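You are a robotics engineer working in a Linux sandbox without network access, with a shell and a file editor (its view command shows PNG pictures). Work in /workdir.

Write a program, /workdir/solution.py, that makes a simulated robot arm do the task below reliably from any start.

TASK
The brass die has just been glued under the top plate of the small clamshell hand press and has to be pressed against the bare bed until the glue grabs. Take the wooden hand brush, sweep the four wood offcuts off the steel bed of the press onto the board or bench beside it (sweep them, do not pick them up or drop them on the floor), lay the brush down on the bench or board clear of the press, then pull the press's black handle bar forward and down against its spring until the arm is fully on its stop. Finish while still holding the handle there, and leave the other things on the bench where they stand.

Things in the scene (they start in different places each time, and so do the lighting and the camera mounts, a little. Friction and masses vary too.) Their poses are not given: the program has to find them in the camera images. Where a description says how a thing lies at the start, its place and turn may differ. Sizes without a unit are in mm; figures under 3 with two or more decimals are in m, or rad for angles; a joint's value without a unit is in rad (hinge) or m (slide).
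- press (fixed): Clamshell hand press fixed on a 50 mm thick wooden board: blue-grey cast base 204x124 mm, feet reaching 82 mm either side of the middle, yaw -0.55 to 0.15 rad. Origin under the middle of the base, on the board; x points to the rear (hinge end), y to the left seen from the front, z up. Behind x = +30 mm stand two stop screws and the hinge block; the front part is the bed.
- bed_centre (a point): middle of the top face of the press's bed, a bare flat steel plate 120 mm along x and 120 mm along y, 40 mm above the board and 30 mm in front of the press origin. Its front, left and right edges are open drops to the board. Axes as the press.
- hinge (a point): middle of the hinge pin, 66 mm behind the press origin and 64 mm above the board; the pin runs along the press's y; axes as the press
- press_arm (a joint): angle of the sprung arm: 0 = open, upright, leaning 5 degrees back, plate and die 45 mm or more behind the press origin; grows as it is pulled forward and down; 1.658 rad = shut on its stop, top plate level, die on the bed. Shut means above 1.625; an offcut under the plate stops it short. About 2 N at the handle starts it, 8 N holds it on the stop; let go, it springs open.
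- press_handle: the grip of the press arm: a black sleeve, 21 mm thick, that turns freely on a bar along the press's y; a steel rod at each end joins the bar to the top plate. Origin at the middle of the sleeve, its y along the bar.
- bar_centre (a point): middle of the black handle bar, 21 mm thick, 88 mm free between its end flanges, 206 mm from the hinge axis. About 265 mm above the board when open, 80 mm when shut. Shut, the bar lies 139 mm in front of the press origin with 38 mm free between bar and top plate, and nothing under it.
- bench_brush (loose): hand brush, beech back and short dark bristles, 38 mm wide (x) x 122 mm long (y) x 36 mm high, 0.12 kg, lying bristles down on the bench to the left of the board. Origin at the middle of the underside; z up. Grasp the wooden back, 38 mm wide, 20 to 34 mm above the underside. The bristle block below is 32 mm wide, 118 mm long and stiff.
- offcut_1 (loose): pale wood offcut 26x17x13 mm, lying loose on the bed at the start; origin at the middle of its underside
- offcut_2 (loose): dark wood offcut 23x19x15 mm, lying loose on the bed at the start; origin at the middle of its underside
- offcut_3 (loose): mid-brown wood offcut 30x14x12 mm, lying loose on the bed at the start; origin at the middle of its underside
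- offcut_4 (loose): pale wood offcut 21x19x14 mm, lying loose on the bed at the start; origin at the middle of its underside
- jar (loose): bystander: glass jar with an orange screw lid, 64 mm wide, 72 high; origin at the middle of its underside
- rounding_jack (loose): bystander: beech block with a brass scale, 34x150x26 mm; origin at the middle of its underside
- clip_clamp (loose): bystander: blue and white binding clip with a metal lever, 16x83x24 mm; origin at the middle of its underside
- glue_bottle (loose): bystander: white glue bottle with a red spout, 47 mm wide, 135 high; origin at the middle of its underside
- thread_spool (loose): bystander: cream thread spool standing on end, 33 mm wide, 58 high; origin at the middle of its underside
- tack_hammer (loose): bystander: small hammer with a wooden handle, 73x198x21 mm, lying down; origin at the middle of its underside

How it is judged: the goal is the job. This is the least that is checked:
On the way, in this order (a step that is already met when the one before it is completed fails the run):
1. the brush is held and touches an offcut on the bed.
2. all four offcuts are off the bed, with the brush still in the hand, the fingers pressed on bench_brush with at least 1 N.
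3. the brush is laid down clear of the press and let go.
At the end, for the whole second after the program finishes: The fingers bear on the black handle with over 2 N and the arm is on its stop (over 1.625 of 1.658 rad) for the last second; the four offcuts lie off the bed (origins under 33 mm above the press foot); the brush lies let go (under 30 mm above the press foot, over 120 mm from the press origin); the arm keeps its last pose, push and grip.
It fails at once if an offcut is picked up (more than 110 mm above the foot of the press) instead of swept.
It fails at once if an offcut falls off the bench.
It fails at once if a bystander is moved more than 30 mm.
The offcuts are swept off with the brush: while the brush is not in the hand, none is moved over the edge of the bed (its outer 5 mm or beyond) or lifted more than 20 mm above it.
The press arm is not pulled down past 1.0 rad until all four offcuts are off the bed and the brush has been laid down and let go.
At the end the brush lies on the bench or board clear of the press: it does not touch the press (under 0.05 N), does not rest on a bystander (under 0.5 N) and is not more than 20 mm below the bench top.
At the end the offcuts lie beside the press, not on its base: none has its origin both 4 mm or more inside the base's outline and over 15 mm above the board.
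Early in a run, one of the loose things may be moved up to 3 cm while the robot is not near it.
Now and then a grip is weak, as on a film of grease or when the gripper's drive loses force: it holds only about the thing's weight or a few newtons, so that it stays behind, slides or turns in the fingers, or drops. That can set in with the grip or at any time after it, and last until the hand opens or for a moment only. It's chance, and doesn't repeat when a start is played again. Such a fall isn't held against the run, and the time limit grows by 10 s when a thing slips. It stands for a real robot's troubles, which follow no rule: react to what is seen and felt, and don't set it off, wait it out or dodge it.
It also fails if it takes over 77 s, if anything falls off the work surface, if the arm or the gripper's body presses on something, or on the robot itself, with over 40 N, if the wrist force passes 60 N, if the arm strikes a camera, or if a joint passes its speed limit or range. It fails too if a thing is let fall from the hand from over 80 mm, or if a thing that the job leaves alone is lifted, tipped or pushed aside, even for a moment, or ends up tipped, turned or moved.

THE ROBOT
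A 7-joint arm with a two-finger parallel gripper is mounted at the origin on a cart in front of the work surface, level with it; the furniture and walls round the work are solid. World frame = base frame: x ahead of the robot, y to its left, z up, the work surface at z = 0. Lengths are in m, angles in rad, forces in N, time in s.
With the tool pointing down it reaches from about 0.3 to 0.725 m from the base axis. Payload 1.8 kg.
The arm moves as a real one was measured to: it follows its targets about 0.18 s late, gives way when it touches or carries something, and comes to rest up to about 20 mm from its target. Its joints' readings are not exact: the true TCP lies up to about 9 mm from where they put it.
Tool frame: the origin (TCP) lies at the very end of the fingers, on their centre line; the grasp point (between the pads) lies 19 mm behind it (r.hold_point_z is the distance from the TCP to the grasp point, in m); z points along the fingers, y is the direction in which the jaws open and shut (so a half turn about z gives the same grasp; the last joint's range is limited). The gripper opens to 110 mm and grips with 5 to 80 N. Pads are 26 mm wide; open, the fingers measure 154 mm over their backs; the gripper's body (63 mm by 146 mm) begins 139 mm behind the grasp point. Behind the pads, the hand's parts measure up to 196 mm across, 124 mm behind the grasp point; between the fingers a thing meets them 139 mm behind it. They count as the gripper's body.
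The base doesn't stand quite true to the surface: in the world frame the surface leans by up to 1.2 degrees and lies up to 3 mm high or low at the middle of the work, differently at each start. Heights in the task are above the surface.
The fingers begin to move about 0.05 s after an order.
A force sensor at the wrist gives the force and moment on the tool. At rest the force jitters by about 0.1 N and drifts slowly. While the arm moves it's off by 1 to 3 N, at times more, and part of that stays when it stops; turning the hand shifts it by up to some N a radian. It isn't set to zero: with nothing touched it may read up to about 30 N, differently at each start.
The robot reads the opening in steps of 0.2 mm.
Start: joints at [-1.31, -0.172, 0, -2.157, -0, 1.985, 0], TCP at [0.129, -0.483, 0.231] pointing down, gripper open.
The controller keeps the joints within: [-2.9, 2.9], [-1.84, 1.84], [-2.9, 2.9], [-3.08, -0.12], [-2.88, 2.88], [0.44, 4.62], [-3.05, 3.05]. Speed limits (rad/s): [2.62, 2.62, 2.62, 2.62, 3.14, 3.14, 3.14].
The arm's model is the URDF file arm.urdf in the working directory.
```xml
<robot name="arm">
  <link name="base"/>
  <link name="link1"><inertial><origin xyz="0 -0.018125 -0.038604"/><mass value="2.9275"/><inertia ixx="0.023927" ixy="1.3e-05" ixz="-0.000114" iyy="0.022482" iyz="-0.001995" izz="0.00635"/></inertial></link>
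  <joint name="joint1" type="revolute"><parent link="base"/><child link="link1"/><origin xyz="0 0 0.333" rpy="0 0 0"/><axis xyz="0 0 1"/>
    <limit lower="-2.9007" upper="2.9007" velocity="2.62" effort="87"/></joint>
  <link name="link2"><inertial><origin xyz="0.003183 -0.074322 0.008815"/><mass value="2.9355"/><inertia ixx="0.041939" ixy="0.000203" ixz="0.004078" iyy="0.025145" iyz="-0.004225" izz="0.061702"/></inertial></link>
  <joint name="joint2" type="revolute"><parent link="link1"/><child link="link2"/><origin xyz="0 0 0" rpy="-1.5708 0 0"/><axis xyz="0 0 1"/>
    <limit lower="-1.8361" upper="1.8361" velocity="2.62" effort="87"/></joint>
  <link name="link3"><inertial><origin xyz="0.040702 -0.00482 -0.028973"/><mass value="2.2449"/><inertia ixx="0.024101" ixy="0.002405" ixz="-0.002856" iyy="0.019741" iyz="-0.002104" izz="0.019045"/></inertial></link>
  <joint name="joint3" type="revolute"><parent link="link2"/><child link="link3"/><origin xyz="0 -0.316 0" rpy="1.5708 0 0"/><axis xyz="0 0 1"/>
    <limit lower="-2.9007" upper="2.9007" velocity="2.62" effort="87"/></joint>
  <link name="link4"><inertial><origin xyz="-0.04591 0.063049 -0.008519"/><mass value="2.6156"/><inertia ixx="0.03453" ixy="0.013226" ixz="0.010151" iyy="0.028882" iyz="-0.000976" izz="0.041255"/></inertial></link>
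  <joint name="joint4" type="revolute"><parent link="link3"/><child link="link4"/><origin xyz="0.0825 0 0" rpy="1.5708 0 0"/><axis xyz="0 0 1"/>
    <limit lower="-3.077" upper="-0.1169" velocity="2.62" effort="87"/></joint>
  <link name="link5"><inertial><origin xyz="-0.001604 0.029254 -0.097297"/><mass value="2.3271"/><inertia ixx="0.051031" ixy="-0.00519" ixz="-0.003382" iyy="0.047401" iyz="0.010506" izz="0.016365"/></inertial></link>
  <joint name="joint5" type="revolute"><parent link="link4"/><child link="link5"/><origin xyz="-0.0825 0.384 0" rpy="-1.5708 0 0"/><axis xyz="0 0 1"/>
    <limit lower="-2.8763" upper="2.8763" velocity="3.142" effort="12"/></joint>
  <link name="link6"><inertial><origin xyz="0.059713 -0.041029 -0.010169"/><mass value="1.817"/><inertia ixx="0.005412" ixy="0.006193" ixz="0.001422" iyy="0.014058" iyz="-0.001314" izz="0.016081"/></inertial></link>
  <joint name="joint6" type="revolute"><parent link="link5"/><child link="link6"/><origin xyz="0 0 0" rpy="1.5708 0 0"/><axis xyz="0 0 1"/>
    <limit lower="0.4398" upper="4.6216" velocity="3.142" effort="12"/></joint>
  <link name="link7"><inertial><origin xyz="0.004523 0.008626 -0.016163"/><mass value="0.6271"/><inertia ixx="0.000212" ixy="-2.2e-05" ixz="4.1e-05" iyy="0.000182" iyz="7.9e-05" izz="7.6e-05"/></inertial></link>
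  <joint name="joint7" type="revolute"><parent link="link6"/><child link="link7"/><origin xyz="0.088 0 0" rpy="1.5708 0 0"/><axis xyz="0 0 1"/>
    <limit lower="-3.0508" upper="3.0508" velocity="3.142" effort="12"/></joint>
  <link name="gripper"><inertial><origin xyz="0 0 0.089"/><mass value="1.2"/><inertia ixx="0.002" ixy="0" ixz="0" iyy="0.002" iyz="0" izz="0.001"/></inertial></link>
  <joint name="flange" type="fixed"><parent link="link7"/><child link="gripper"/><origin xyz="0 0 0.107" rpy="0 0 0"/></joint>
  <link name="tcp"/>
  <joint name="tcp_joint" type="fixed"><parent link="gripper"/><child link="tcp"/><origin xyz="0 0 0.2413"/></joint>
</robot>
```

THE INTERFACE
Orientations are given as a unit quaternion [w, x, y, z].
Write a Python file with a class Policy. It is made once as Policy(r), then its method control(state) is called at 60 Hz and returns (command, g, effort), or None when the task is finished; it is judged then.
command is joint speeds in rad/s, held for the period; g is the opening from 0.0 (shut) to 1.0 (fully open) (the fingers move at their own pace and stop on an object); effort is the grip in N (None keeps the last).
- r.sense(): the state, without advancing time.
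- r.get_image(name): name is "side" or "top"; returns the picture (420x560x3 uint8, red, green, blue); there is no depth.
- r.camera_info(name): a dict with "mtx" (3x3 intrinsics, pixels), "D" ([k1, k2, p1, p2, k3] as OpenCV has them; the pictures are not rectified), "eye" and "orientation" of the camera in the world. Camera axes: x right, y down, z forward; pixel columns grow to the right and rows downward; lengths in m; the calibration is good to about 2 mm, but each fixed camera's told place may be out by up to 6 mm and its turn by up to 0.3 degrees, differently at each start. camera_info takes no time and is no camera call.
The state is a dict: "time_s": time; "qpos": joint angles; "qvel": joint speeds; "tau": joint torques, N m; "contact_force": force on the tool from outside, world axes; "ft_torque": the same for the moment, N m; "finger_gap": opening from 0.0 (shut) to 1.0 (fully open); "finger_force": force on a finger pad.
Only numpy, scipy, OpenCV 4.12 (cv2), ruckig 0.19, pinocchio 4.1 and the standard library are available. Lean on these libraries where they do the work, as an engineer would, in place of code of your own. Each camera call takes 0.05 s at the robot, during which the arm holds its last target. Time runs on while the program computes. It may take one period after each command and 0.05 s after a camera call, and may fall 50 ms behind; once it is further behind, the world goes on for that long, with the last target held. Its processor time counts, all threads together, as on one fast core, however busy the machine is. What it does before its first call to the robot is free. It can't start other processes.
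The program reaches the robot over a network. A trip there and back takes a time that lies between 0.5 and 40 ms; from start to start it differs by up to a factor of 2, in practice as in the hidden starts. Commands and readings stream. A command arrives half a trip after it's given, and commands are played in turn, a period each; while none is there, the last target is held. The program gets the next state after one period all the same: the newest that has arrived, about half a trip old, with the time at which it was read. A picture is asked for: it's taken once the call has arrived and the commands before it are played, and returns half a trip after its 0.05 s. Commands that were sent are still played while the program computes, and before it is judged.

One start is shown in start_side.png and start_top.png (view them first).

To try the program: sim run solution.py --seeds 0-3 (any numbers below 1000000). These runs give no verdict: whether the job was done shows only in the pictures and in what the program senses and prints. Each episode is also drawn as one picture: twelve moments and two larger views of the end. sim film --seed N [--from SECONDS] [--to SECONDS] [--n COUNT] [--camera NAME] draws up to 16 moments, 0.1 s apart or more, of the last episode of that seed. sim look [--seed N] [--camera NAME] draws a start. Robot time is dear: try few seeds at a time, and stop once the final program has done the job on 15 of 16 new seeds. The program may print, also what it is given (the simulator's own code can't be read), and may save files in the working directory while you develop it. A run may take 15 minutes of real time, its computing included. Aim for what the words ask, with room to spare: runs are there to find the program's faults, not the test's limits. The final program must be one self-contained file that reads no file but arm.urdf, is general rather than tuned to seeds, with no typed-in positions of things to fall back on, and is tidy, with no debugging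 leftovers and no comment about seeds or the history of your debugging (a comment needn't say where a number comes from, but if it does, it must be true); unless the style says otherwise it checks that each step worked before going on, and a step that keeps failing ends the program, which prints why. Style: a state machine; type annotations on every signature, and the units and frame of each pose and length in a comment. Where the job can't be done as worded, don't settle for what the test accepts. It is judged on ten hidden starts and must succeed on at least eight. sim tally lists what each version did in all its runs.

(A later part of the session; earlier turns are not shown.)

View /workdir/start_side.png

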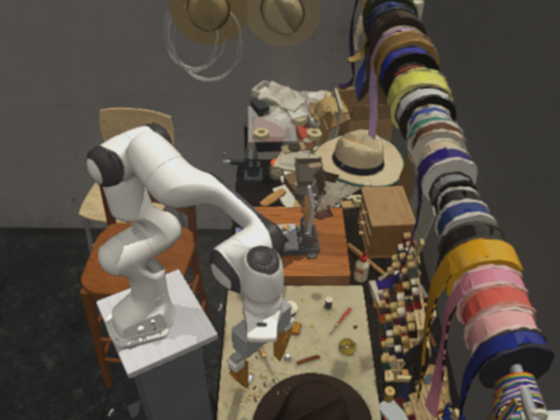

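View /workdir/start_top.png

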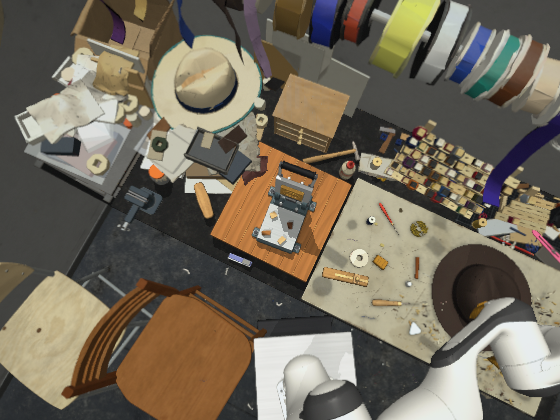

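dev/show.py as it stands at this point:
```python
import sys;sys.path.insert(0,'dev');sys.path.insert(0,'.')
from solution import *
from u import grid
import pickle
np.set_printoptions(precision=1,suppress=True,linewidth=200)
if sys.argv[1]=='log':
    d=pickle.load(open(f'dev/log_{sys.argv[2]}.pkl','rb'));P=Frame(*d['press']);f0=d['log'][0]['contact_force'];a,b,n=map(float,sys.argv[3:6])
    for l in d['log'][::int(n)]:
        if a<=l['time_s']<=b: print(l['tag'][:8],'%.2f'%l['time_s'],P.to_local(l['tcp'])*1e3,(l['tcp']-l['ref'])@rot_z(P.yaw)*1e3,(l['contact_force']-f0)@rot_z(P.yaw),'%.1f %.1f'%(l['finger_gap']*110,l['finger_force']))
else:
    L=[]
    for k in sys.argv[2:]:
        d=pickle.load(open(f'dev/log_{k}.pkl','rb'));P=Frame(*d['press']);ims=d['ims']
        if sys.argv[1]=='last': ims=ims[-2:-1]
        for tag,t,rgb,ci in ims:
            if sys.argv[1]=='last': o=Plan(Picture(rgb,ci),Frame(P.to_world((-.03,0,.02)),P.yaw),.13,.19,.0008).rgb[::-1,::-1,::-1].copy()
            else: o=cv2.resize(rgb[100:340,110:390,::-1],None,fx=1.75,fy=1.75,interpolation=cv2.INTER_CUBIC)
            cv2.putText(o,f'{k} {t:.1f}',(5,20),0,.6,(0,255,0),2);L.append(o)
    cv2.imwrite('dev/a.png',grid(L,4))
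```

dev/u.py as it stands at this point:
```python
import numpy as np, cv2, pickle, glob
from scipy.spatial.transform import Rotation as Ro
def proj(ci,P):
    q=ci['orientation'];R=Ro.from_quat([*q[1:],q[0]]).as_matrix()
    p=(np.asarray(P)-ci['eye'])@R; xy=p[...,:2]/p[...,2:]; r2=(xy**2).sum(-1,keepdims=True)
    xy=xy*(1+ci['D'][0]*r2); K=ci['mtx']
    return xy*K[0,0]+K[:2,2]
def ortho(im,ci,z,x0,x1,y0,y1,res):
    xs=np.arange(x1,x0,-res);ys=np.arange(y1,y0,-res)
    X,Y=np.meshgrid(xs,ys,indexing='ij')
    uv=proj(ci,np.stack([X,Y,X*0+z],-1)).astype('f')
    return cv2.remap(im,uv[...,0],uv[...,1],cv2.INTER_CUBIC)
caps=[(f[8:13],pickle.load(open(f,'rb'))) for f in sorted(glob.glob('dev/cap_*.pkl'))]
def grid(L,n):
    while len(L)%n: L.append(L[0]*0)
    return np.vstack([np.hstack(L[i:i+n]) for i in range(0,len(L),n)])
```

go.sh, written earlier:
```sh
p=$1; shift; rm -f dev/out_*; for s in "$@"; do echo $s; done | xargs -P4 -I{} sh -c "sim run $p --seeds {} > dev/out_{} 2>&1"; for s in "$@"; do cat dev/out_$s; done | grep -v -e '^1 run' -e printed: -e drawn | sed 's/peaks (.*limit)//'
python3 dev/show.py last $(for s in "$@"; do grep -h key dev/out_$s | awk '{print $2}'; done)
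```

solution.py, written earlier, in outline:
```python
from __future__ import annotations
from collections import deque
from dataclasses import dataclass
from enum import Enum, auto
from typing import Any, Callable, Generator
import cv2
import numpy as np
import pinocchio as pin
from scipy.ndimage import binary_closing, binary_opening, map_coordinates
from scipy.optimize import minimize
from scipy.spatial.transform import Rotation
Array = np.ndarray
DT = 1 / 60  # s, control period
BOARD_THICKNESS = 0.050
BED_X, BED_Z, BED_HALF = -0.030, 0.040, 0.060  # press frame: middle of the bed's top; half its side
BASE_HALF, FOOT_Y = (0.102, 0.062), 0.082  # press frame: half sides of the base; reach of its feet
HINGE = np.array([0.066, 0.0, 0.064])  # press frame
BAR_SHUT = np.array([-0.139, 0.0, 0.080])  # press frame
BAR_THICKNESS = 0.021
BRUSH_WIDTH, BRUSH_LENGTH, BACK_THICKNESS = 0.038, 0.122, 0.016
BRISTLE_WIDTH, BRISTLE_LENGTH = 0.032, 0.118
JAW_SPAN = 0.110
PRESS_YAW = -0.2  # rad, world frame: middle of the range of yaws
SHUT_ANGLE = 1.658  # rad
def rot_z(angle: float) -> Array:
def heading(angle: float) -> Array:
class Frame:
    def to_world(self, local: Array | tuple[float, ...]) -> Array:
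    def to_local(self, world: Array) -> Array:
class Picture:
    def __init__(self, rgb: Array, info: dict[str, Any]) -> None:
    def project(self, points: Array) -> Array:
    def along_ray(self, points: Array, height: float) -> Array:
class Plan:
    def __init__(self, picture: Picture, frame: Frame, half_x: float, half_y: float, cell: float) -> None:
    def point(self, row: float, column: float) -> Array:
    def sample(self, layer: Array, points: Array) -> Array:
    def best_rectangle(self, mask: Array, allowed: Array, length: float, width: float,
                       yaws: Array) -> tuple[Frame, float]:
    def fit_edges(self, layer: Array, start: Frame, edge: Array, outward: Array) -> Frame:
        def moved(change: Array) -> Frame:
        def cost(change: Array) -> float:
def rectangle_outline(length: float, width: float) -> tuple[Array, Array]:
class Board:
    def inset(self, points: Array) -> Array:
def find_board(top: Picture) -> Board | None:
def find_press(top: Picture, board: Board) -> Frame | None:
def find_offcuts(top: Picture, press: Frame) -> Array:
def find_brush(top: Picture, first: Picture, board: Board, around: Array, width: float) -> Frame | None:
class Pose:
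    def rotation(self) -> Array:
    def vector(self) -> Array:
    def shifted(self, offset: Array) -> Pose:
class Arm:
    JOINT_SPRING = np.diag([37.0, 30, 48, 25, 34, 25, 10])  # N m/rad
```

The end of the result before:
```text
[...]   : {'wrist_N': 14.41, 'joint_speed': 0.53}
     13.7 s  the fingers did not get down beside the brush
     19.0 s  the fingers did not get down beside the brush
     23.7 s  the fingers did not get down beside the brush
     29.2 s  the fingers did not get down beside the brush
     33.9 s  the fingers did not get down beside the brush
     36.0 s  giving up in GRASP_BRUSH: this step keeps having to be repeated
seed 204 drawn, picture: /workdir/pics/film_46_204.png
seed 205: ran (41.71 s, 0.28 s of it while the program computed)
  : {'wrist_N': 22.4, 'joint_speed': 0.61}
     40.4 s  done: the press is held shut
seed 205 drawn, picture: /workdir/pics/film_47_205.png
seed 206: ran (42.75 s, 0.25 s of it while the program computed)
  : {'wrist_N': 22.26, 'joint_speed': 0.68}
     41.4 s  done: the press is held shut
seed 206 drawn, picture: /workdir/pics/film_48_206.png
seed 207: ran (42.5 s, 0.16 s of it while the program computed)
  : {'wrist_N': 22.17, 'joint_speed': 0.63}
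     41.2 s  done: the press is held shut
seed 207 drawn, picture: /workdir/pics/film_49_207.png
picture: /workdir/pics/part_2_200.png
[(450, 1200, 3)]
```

```bash
cd /workdir; cat dev/out_203 | tail -22; sh dev/go.sh dev/run.py 204 203; K=$(grep key dev/out_204 | awk '{print $2}'); K2=$(grep key dev/out_203 | awk '{print $2}'); python3 dev/show.py all $K $K2; python3 - $K <<'E'
import sys;sys.path.insert(0,'.')
from solution import *
import pickle
np.set_printoptions(precision=3,suppress=True)
d=pickle.load(open(f'dev/log_{sys.argv[1]}.pkl','rb'));L=d['log'];A=Arm()
for i in range(10,len(L)):
    f=L[i]['contact_force']-L[i-10]['contact_force']
    if L[i]['tag']=='GRASP_BRUSH' and f[2]>5 and i%3==0: print('%.1f'%L[i]['time_s'],L[i]['tcp'],f,L[i]['ft_torque']-L[i-10]['ft_torque'],L[i]['finger_force'],L[i]['finger_gap']*110,A.placement(L[i]['qpos']).rotation[:,1])
E
python3 dev/show.py log $K2 22 30 10
```

View /workdir/dev/a.png

```text
seed 203: ran (55.16 s, 0.18 s of it while the program computed)
  peaks (forces smoothed over 0.04 s; joint_speed as a share of its limit): {'wrist_N': 26.12, 'joint_speed': 0.65}
  printed:
      0.0 s  SURVEY
      0.1 s  FEEL_PRESS
      8.7 s  LOOK
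     10.3 s  GRASP_BRUSH
     16.6 s  GATHER
     21.8 s  SWEEP
     25.1 s  the brush caught on the press
     28.6 s  LAY_BRUSH
     33.8 s  LOOK
     35.3 s  GRASP_BRUSH
     40.2 s  LAY_BRUSH
     43.0 s  LOOK
     44.5 s  GRASP_HANDLE
     48.7 s  PULL
     52.5 s  HOLD
     53.9 s  done: the press is held shut
seed 203 drawn, picture: /workdir/pics/film_45_203.png
1 run
seed 204: ran (37.33 s, 0.11 s of it while the program computed)
  : {'wrist_N': 14.42, 'joint_speed': 0.53}
    key 25137
      8.6 s  LOOK
     13.7 s  the fingers did not get down beside the brush
     14.4 s  LOOK
     19.0 s  the fingers did not get down beside the brush
     19.7 s  LOOK
     23.7 s  the fingers did not get down beside the brush
     24.2 s  LOOK
     29.1 s  the fingers did not get down beside the brush
     30.0 s  LOOK
     33.9 s  the fingers did not get down beside the brush
     34.4 s  LOOK
     35.9 s  giving up in GRASP_BRUSH: this step keeps having to be repeated
    err [-0.7  2.3  0. ] cam [-7.7  1.8  0. ] press [-0.043 -0.039 -0.   ] -0.54
    side -1.0 touch [ 0.4224 -0.0508  0.0531] slope [0. 0. 0.] hang 0.0130 depth [0.0432 0.2555 0.1014] F [ 3.   0.7 -7.7] gap 0.0700 0.0
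seed 203: ran (75.47 s, 0.26 s of it while the program computed)
  : {'wrist_N': 24.23, 'joint_speed': 0.65}
    key 24296
      8.7 s  LOOK
     19.6 s  the brush caught on the bed
     21.8 s  the brush caught on the bed
     24.8 s  SWEEP
     28.0 s  the brush caught on the press
     36.7 s  LOOK
     43.0 s  SWEEP
     53.2 s  LOOK
     63.1 s  LOOK
     68.8 s  PULL
     73.9 s  done: the press is held shut
    err [11.7 -4.1  0. ] cam [ 5.3 -6.1  0. ] press [-0.002  0.012 -0.   ] -0.54
    side -1.0 touch [ 0.4767 -0.0154  0.0545] slope [-0.0012 -0.0023 -0.    ] hang 0.0131 depth [ 0.0001  0.0011 -0.0075] F [ 4.9  3.7 20.8] gap 0.0169 79.95202344754944
19.0 [0.634 0.327 0.05 ] [-3.722 -0.105  6.791] [-0.168  0.706 -0.038] 6.25845722650638 69.97194570135747 [ 0.993 -0.116 -0.005]
19.1 [0.633 0.327 0.05 ] [-3.687  0.028  6.959] [-0.365  0.95  -0.066] 6.552297594382708 69.97194570135747 [ 0.993 -0.116 -0.005]
33.3 [0.65  0.324 0.083] [-8.257  0.415  5.619] [0.055 1.905 0.011] 4.723028234761841 69.97194570135747 [ 0.994 -0.112 -0.005]
33.8 [0.649 0.325 0.082] [-1.627 -0.741  5.254] [-0.184  0.337 -0.028] 2.948901107747588 69.97194570135747 [ 0.994 -0.111 -0.005]
33.8 [0.649 0.325 0.082] [-2.117 -0.872  5.806] [-0.228  0.55  -0.016] 3.303535333830041 69.97194570135747 [ 0.994 -0.111 -0.005]
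33.9 [0.649 0.325 0.082] [-3.007  0.299  6.078] [-0.022  0.795 -0.008] 4.266867453616214 69.97194570135747 [ 0.994 -0.111 -0.005]
33.9 [0.649 0.325 0.081] [-2.731  0.85   5.27 ] [0.204 0.903 0.031] 5.254434108146597 69.97194570135747 [ 0.994 -0.111 -0.005]
GATHER 22.07 [-103.9    2.8   65.5] [-0.8 -0.7 -2.8] [-0.4  0.6 -4.1] 34.7 60.0
GATHER 22.23 [-101.5    5.    83.2] [1.5 1.5 0.2] [ 0.4  2.1 -0.2] 34.7 60.0
GATHER 22.40 [-104.9    2.4   90.3] [-0.  -1.4  3.1] [ 1.5 -0.1 -0.7] 34.7 60.0
GATHER 22.57 [-110.6    3.9   87.8] [-0.6 -1.   0.4] [ 0.5  1.2 -1.9] 34.7 60.0
GATHER 22.73 [-111.3    4.2   87.2] [-1.3 -0.8 -0.1] [ 0.9  0.8 -1.3] 34.7 60.0
GATHER 22.90 [-110.6    4.9   85.2] [-0.6 -0.1  1.2] [-0.1  0.2 -1. ] 34.7 60.0
GATHER 23.07 [-109.4    6.    75.9] [0.6 1.  1. ] [ 0.9 -0.1 -2.9] 34.7 60.0
GATHER 23.23 [-109.8    5.5   66.2] [ 0.2  0.5 -1.4] [ 0.6  0.6 -2.2] 34.7 60.0
GATHER 23.40 [-109.9    5.5   65.2] [ 0.1  0.5 -1.2] [ 0.5  1.2 -1. ] 34.7 60.0
GATHER 23.57 [-109.6    5.7   66. ] [ 0.4  0.7 -0.4] [ 0.5  1.  -1.2] 34.7 60.0
GATHER 23.73 [-108.6    5.4   66.1] [-1.4  0.4 -0.3] [-0.1  0.4 -1.4] 34.7 60.0
GATHER 23.90 [-101.1    5.    66.6] [-1.5  0.   0.2] [ 0.3  0.1 -2.2] 34.7 60.0
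GATHER 24.07 [-91.4   4.9  66.6] [-0.1 -0.1  0.2] [ 0.4  0.6 -1. ] 34.7 60.0
GATHER 24.23 [-83.2   5.4  66.3] [-0.3  0.4 -0.1] [ 0.   0.6 -0.2] 34.7 60.0
GATHER 24.40 [-76.8   5.7  66.4] [0.1 0.7 0. ] [ 0.8  0.7 -1.4] 34.7 60.0
GATHER 24.57 [-75.4   5.7  66.4] [ 0.6  0.7 -0. ] [ 0.2  0.6 -1.2] 34.7 60.0
GATHER 24.73 [-76.2   5.4  67. ] [ 1.8  0.4 -0.5] [ 1.5  1.  -1.6] 34.7 60.0
SWEEP 24.90 [-80.1   4.8  69.8] [ 0.9 -0.2  0.5] [ 0.2  0.4 -1.3] 34.7 60.0
SWEEP 25.07 [-80.3   4.7  73.2] [ 0.7 -0.3 -2.1] [ 0.7  1.5 -2.6] 34.7 60.0
SWEEP 25.23 [-81.5   3.7  85.8] [-0.5 -1.4 -0.7] [ 0.9  1.2 -0.8] 34.7 60.0
SWEEP 25.40 [-80.3   4.7  88.6] [-0.3 -1.8  1.4] [ 0.1  0.9 -1.5] 34.7 60.0
SWEEP 25.57 [-77.3   9.8  86.6] [-1.  -2.5 -0.7] [ 0.1 -0.  -1.5] 34.7 60.0
SWEEP 25.73 [-70.3  21.3  86.3] [-0.8 -1.3 -1. ] [ 1.2 -1.4 -2.8] 34.7 60.0
SWEEP 25.90 [-61.1  35.1  87.3] [-0.5 -1.1  0.1] [ 0.1  1.4 -1.7] 34.7 60.0
SWEEP 26.07 [-51.2  49.8  87.6] [-0.2 -1.2  0.4] [ 1.3 -0.1 -1.8] 34.7 60.0
SWEEP 26.23 [-42.7  63.5  86.9] [-0.4 -0.9 -0.3] [ 0.6 -1.1 -2.4] 34.7 60.0
SWEEP 26.40 [-36.4  73.7  86.5] [-0.5 -0.2 -0.7] [ 1.   0.6 -1.8] 34.7 60.0
SWEEP 26.57 [-32.8  78.7  86.7] [-0.1 -0.2 -0.5] [-0.3  1.3 -1.3] 34.7 60.0
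SWEEP 26.73 [-31.8  79.6  86.9] [ 0.2 -0.4 -0.3] [ 0.1 -0.  -1.3] 34.7 60.0
SWEEP 26.90 [-31.8  79.6  86.9] [ 0.2 -0.4 -0.3] [ 0.3 -0.  -1.3] 34.7 60.0
SWEEP 27.07 [-32.1  79.3  85.5] [-0.1 -0.7  1.6] [ 0.5 -0.3 -0.5] 34.7 60.0
SWEEP 27.23 [-32.   79.3  76.6] [-0.  -0.7  1.9] [ 1.4 -0.1 -0.7] 34.7 60.0
SWEEP 27.40 [-31.7  79.6  66.4] [ 0.3 -0.4 -1. ] [ 0.8  0.  -2. ] 34.7 60.0
SWEEP 27.57 [-31.8  79.5  65. ] [ 0.2 -0.5 -1.2] [ 0.8  0.3 -1.1] 34.7 60.0
SWEEP 27.73 [-31.7  79.6  65.6] [ 0.3 -0.4 -0.6] [ 0.4 -0.6 -1.2] 34.7 60.0
SWEEP 27.90 [-32.4  76.8  66.2] [-0.4  2.9 -0. ] [ 0.3  1.2 -0.9] 34.7 60.0
SWEEP 28.07 [-31.1  67.9  68.3] [ 0.3 -4.   1. ] [ 0.4  0.6 -0.3] 34.7 60.0
SWEEP 28.23 [-32.7  61.5  73. ] [ -1.3 -10.5  -0.2] [ 0.3 -1.  -3.5] 34.7 60.0
SWEEP 28.40 [-34.8  75.1  88.4] [-3.4  3.2  2.8] [-0.9  1.7 -0.9] 34.7 60.0
SWEEP 28.57 [-34.4  78.1  88. ] [-2.7  1.6  0.8] [-0.4  0.2 -0.8] 34.7 60.0
SWEEP 28.73 [-32.4  80.   82.5] [-0.4  0.  -4.7] [ 1.1  0.9 -2.3] 34.7 60.0
SWEEP 28.90 [-31.9  80.5  84.6] [ 0.1  0.5 -2.6] [ 0.4 -0.5 -1.7] 34.7 60.0
SWEEP 29.07 [-31.3  81.1  87. ] [ 0.7  1.1 -0.2] [ 0.1  0.2 -1.2] 34.7 60.0
SWEEP 29.23 [-32.   80.5  85.8] [0.  0.5 1.3] [-0.5  0.2  0. ] 34.7 60.0
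SWEEP 29.40 [-32.3  80.1  77.2] [-0.3  0.1  1.5] [-0.2  0.6 -0.5] 34.7 60.0
SWEEP 29.57 [-31.9  80.5  68.3] [ 0.1  0.5 -1.4] [ 0.2 -0.3 -2.3] 34.7 60.0
SWEEP 29.73 [-31.9  80.5  67.9] [ 0.1  0.5 -1.2] [ 0.2 -0.2 -1.5] 34.7 60.0
SWEEP 29.90 [-31.7  80.7  68.7] [ 0.3  0.7 -0.5] [ 0.2  0.3 -1.2] 34.7 60.0
```

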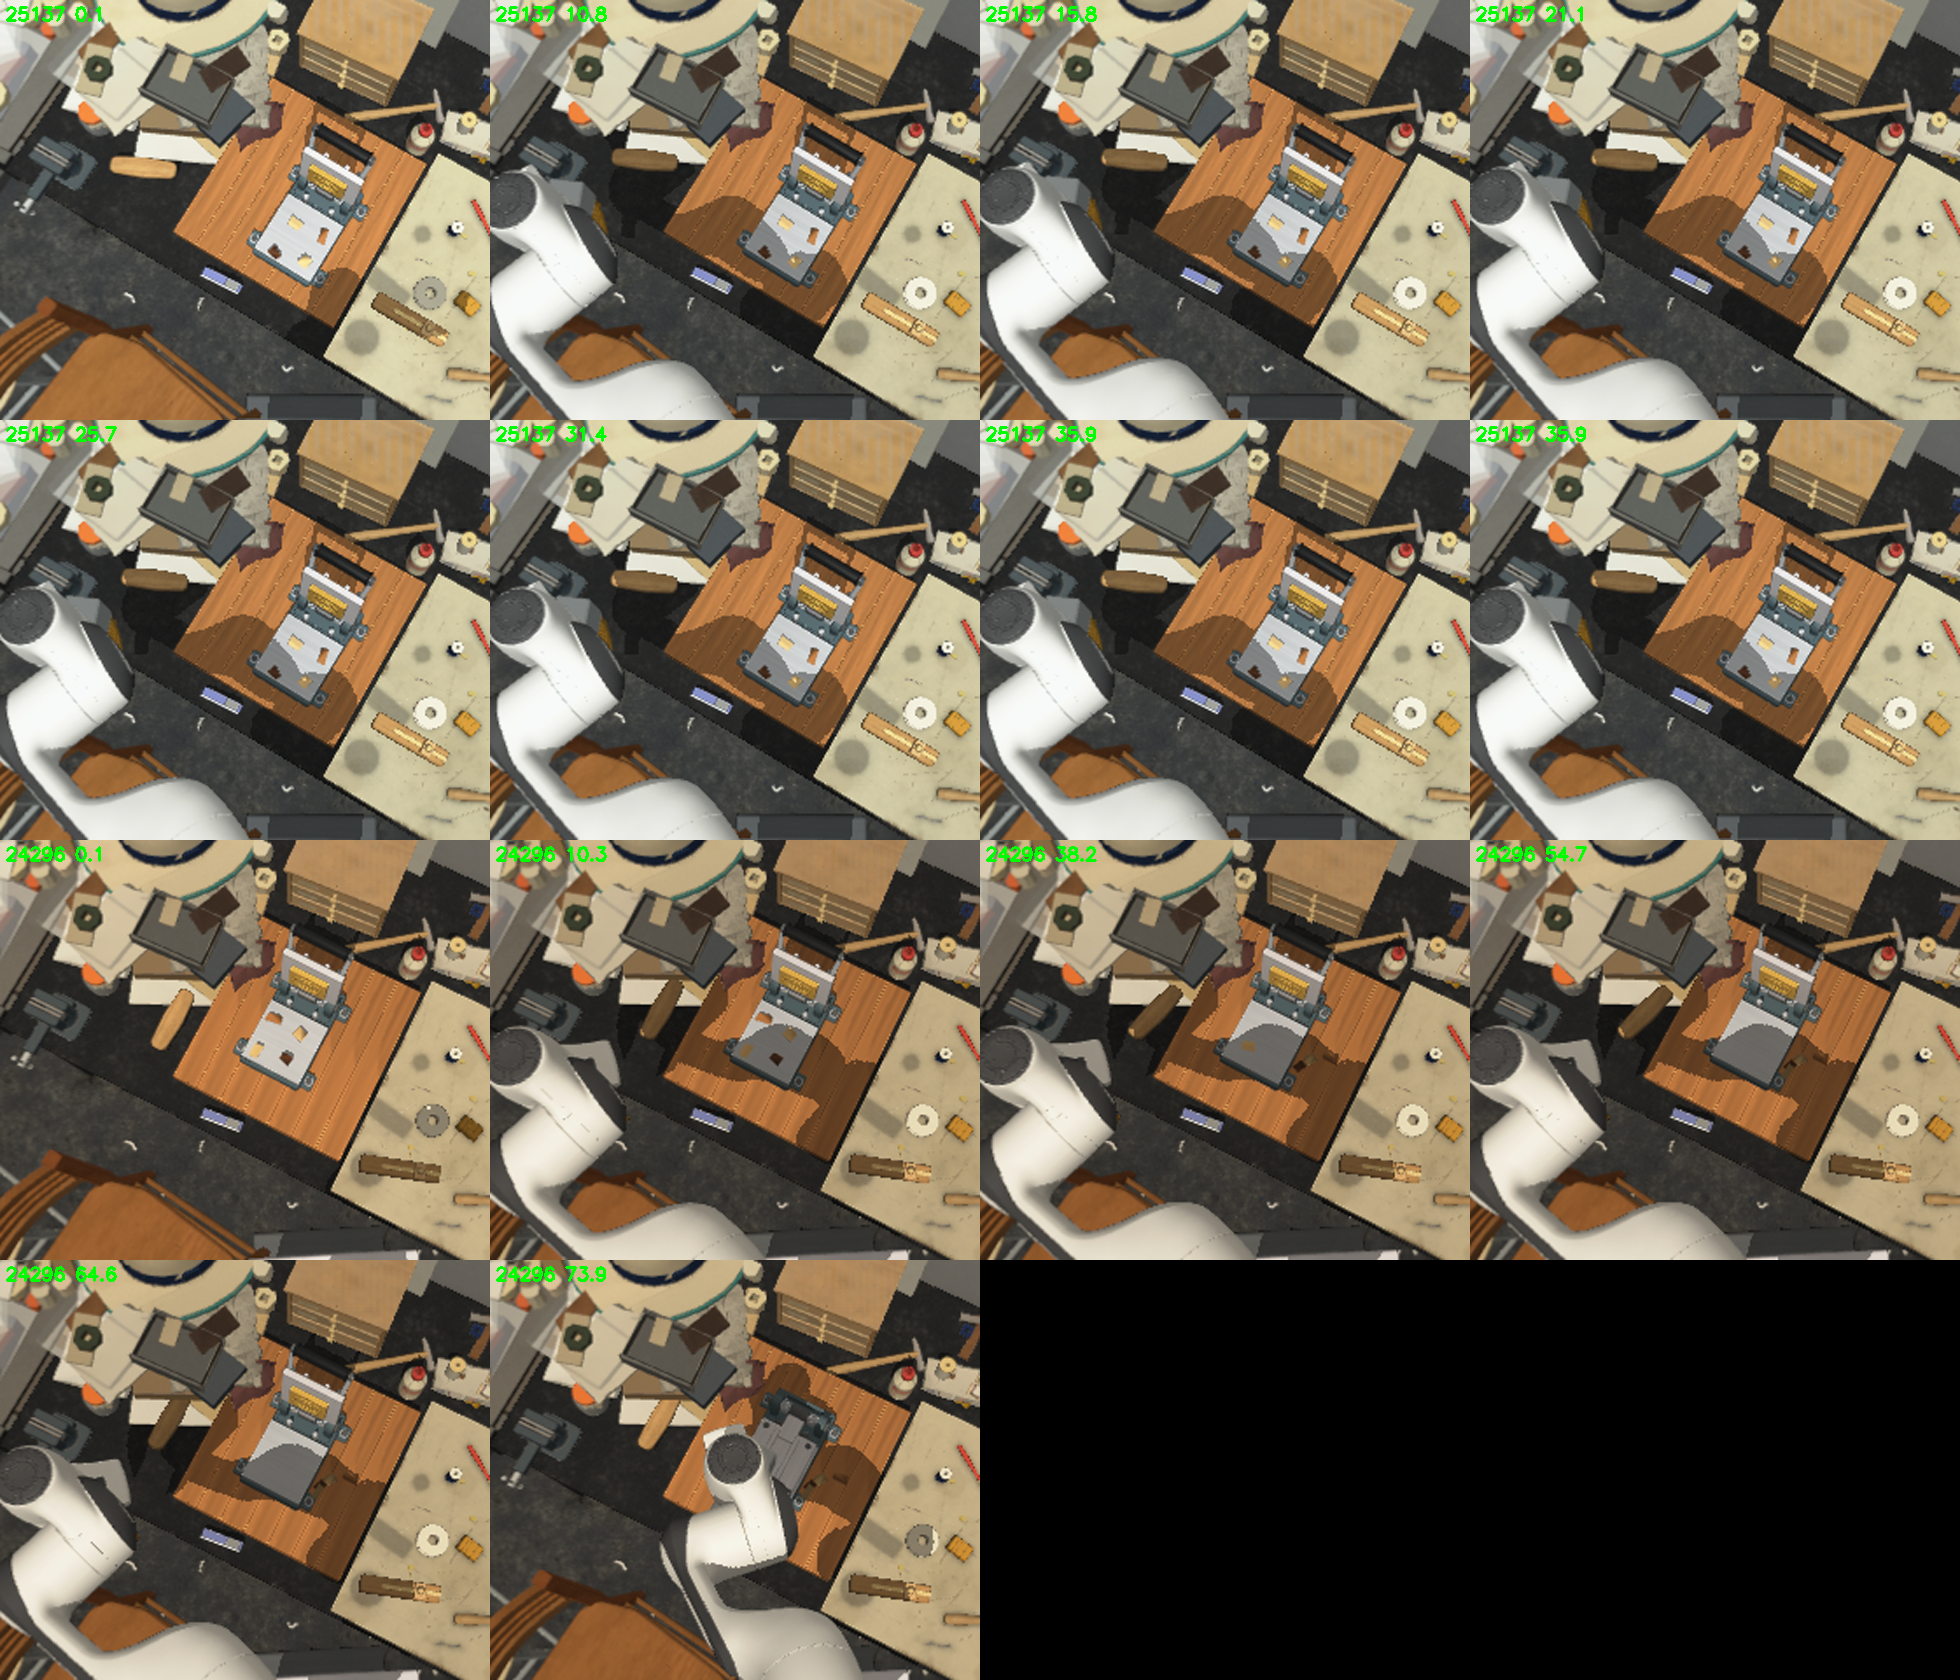

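```bash
cd /workdir; cat > dev/bv.py <<'E'
import sys;sys.path.insert(0,'.');sys.path.insert(0,'dev')
from solution import *
from u import grid
import pickle
np.set_printoptions(precision=3,suppress=True)
L=[]
for k,ii in(('25137',(0,1)),('24296',(0,1,2,4))):
    d=pickle.load(open(f'dev/log_{k}.pkl','rb'));first=Picture(*d['ims'][0][2:]);first.eye=d['ims'][1][3]['eye'];b=find_board(first)
    for i in ii:
        p=Picture(*d['ims'][i][2:]);p.eye=first.eye;c=np.array([.61,.31,.033]);br=find_brush(p,first,b,c,.038);print(k,i,br)
        pl=Plan(p,Frame(c,0),.11,.11,.0007);o=(255*(pl.rgb[...,::-1]/255)**.7).astype('u1')
        if br: cv2.polylines(o,[((br.to_world(np.array([[1,1,0],[1,-1,0],[-1,-1,0],[-1,1,0.]])*[.061,.019,0])-c)[:,1::-1]/.0007+pl.middle).astype('i')],True,(0,255,0))
        L+=[x[::-1,::-1] for x in(o,cv2.applyColorMap(np.clip((pl.hue-15)*6,0,255).astype('u1'),cv2.COLORMAP_TURBO),cv2.applyColorMap(np.clip(pl.saturation*330,0,255).astype('u1'),cv2.COLORMAP_TURBO))]
    Lg=d['log']
    for a,b_ in zip(Lg,Lg[1:]):
        if a['tag']=='GRASP_BRUSH' and a['finger_force']>2.5 and b_['finger_force']<=2.5: print('  touch %.1f'%a['time_s'],a['tcp'],a['finger_gap']*110)
cv2.imwrite('dev/a.png',grid(L,6))
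E
python3 dev/bv.py; python3 dev/show.py log 24296 12.5 20 10
```

View /workdir/dev/a.png

```text
25137 0 Frame(origin=array([0.628, 0.346, 0.033]), yaw=1.464049452079673)
25137 1 Frame(origin=array([0.644, 0.325, 0.033]), yaw=1.4687648739326076)
  touch 13.4 [0.643 0.324 0.071] 69.97194570135747
  touch 13.8 [0.638 0.325 0.061] 69.97194570135747
  touch 19.1 [0.633 0.327 0.05 ] 69.97194570135747
  touch 23.1 [0.649 0.324 0.081] 69.97194570135747
  touch 23.8 [0.646 0.325 0.076] 69.97194570135747
  touch 29.2 [0.626 0.328 0.031] 69.97194570135747
  touch 33.4 [0.65  0.324 0.083] 69.97194570135747
  touch 34.0 [0.649 0.325 0.081] 69.97194570135747
24296 0 Frame(origin=array([0.611, 0.282, 0.033]), yaw=2.6107742496877893)
24296 1 Frame(origin=array([0.633, 0.283, 0.033]), yaw=2.6089030246645604)
24296 2 Frame(origin=array([0.626, 0.276, 0.033]), yaw=2.3480960211064597)
24296 4 Frame(origin=array([0.655, 0.284, 0.033]), yaw=2.57799217857379)
  touch 14.3 [0.634 0.284 0.004] 68.00090497737557
  touch 14.3 [0.634 0.284 0.004] 68.00090497737557
  touch 42.1 [0.628 0.28  0.004] 63.07330316742081
  touch 42.2 [0.628 0.28  0.004] 62.90904977375566
  touch 58.6 [0.628 0.28  0.004] 63.07330316742081
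  touch 58.7 [0.628 0.28  0.004] 62.90904977375566
GRASP_BR 12.57 [-65.5 232.8  33.3] [-0.3  1.   0.8] [ 0.2 -0.1 -0.2] 68.0 0.0
GRASP_BR 12.73 [-66.  232.   30.1] [-0.8  0.2  2.5] [0.5 0.1 1.3] 68.0 0.0
GRASP_BR 12.90 [-65.9 232.1  20.9] [-0.8  0.3  1.7] [-0.3 -0.7  0.2] 68.0 0.0
GRASP_BR 13.07 [-65.9 232.1  11.3] [-0.7  0.2  0.4] [ 0.1 -1.2  0.4] 68.0 0.0
GRASP_BR 13.23 [-65.7 232.2   3.5] [-0.6  0.4  0.9] [0.9 0.1 0.5] 68.0 0.0
GRASP_BR 13.40 [-65.5 232.2  -4.1] [-0.4  0.4  1.7] [ 0.4 -0.3  0.3] 68.0 0.0
GRASP_BR 13.57 [-65.6 232.1 -12.8] [-0.4  0.2  1.3] [ 1.3 -0.3 -0.2] 68.0 0.0
GRASP_BR 13.73 [-65.5 232.1 -21.6] [-0.4  0.3  0.9] [1.1 0.5 0.8] 68.0 0.0
GRASP_BR 13.90 [-65.3 232.2 -29.8] [-0.2  0.4  1. ] [ 0.3 -0.1  0.4] 68.0 0.0
GRASP_BR 14.07 [-65.2 232.2 -37.9] [-0.1  0.4  1.2] [ 1.2 -0.5 -0.4] 68.0 0.0
GRASP_BR 14.23 [-65.1 232.3 -46.1] [-0.   0.4  1.3] [-2.5 -2.1 10.7] 68.0 7.5
GRASP_BR 14.40 [-64.7 232.9 -44.7] [0.3 0.5 0.3] [-0.8 -0.9 -0.3] 68.0 0.0
GRASP_BR 14.57 [-64.6 233.  -35.9] [ 0.4  0.4 -1.2] [ 0.3 -0.5  0.5] 68.0 0.0
GRASP_BR 14.73 [-65.2 232.2 -33.2] [-0.1 -0.4  0.1] [ 0.7  0.1 -0.6] 68.0 0.0
GRASP_BR 14.90 [-65.2 232.2 -33.2] [-0.1 -0.4  0.1] [-0.3 -1.3 -1. ] 36.0 18.5
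GRASP_BR 15.07 [-65.1 232.2 -33.2] [-0.  -0.4  0.1] [ 0.3 -0.2 -0.1] 34.7 60.0
GATHER 15.23 [-65.1 232.2 -33.2] [-0.1 -0.4  0.1] [ 0.3 -0.3 -0.1] 34.7 60.0
GATHER 15.40 [-65.2 232.1 -31.9] [-0.1 -0.5 -3.3] [ 0.8 -0.2 -2.3] 34.7 60.0
GATHER 15.57 [-66.1 230.9 -19.1] [ -1.   -1.7 -10.7] [  1.2   1.1 -11.4] 34.7 60.0
GATHER 15.73 [-68.8 227.1   5. ] [ -3.7  -5.5 -19.3] [-4.8 -3.1 -6.5] 34.7 60.0
GATHER 15.90 [-66.9 231.2  56.6] [-1.8 -1.5 -1.5] [-1.  -1.1  0.9] 34.7 60.0
GATHER 16.07 [-63.5 235.4  93.4] [ 1.7  3.3 12.8] [0.4 0.5 1.1] 34.7 60.0
GATHER 16.23 [-66.3 227.3  90. ] [-0.2  1.7  2.8] [ 0.3  0.2 -0.2] 34.7 60.0
GATHER 16.40 [-67.1 212.   79.6] [ 1.5  3.6 -7.7] [ 0.6 -0.8 -2.8] 34.7 60.0
GATHER 16.57 [-69.6 186.   85.4] [ 2.9  4.7 -1.8] [-0.3  1.  -1.9] 34.7 60.0
GATHER 16.73 [-75.6 151.2  92.9] [1.6 3.1 5.6] [ 1.2  0.1 -1.3] 34.7 60.0
GATHER 16.90 [-82.3 115.7  90.3] [-0.2  1.   3.1] [ 1.9 -0.5 -2. ] 34.7 60.0
GATHER 17.07 [-86.6  87.1  86. ] [-0.5  0.4 -1.3] [ 2.6  0.1 -1.8] 34.7 60.0
GATHER 17.23 [-88.5  69.   86.7] [ 0.3  0.6 -0.5] [ 0.5 -0.3 -0.7] 34.7 60.0
GATHER 17.40 [-89.9  60.7  89. ] [0.4 0.8 1.7] [ 0.8  0.3 -2.3] 34.7 60.0
GATHER 17.57 [-93.7  50.5  88.6] [1.1 3.7 1.3] [ 0.7  2.4 -1.8] 34.7 60.0
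GATHER 17.73 [-101.8   27.    87.1] [ 1.1  2.6 -0.2] [ 1.4  2.5 -0.3] 34.7 60.0
GATHER 17.90 [-109.1    6.4   87.7] [-0.2 -1.5  0.3] [-0.3 -0.1 -0.7] 34.7 60.0
GATHER 18.07 [-111.     3.    88.9] [-1.  -2.   1.5] [ 0.5  1.  -0.8] 34.7 60.0
GATHER 18.23 [-110.6    3.3   87.5] [-0.6 -1.7  0.4] [ 0.8  0.7 -1.2] 34.7 60.0
GATHER 18.40 [-109.     4.8   82.6] [ 1.  -0.2  0.9] [ 0.8  0.9 -1.4] 34.7 60.0
GATHER 18.57 [-108.2    5.6   72.7] [1.8 0.6 0.8] [ 0.2  0.2 -2.4] 34.7 60.0
GATHER 18.73 [-108.9    5.    62.9] [ 1.1 -0.  -0.2] [ 0.2  0.7 -1.9] 34.7 60.0
GATHER 18.90 [-109.1    4.8   60. ] [ 0.9 -0.2 -0.4] [ 1.   1.  -1.1] 34.7 60.0
GATHER 19.07 [-109.2    4.9   60.1] [ 0.8 -0.1 -0.3] [ 0.3  0.7 -1.4] 34.7 60.0
GATHER 19.23 [-109.2    5.    60.1] [-0.6  0.  -0.3] [-0.1  0.6 -1.5] 34.7 60.0
GATHER 19.40 [-105.     6.1   60.7] [-2.9  1.1  0.3] [-0.2  0.1 -1.2] 34.7 60.0
GATHER 19.57 [-103.4    4.6   59.6] [0. 0. 0.] [-6.3  1.3  0.3] 34.7 60.0
GATHER 19.73 [-104.1    4.5   59.1] [-0.8 -0.1 -2. ] [ 0.6  0.3 -2.8] 34.7 60.0
GATHER 19.90 [-102.7    6.3   72.8] [ 0.7  1.7 -2. ] [ 1.6  0.2 -0.7] 34.7 60.0
```

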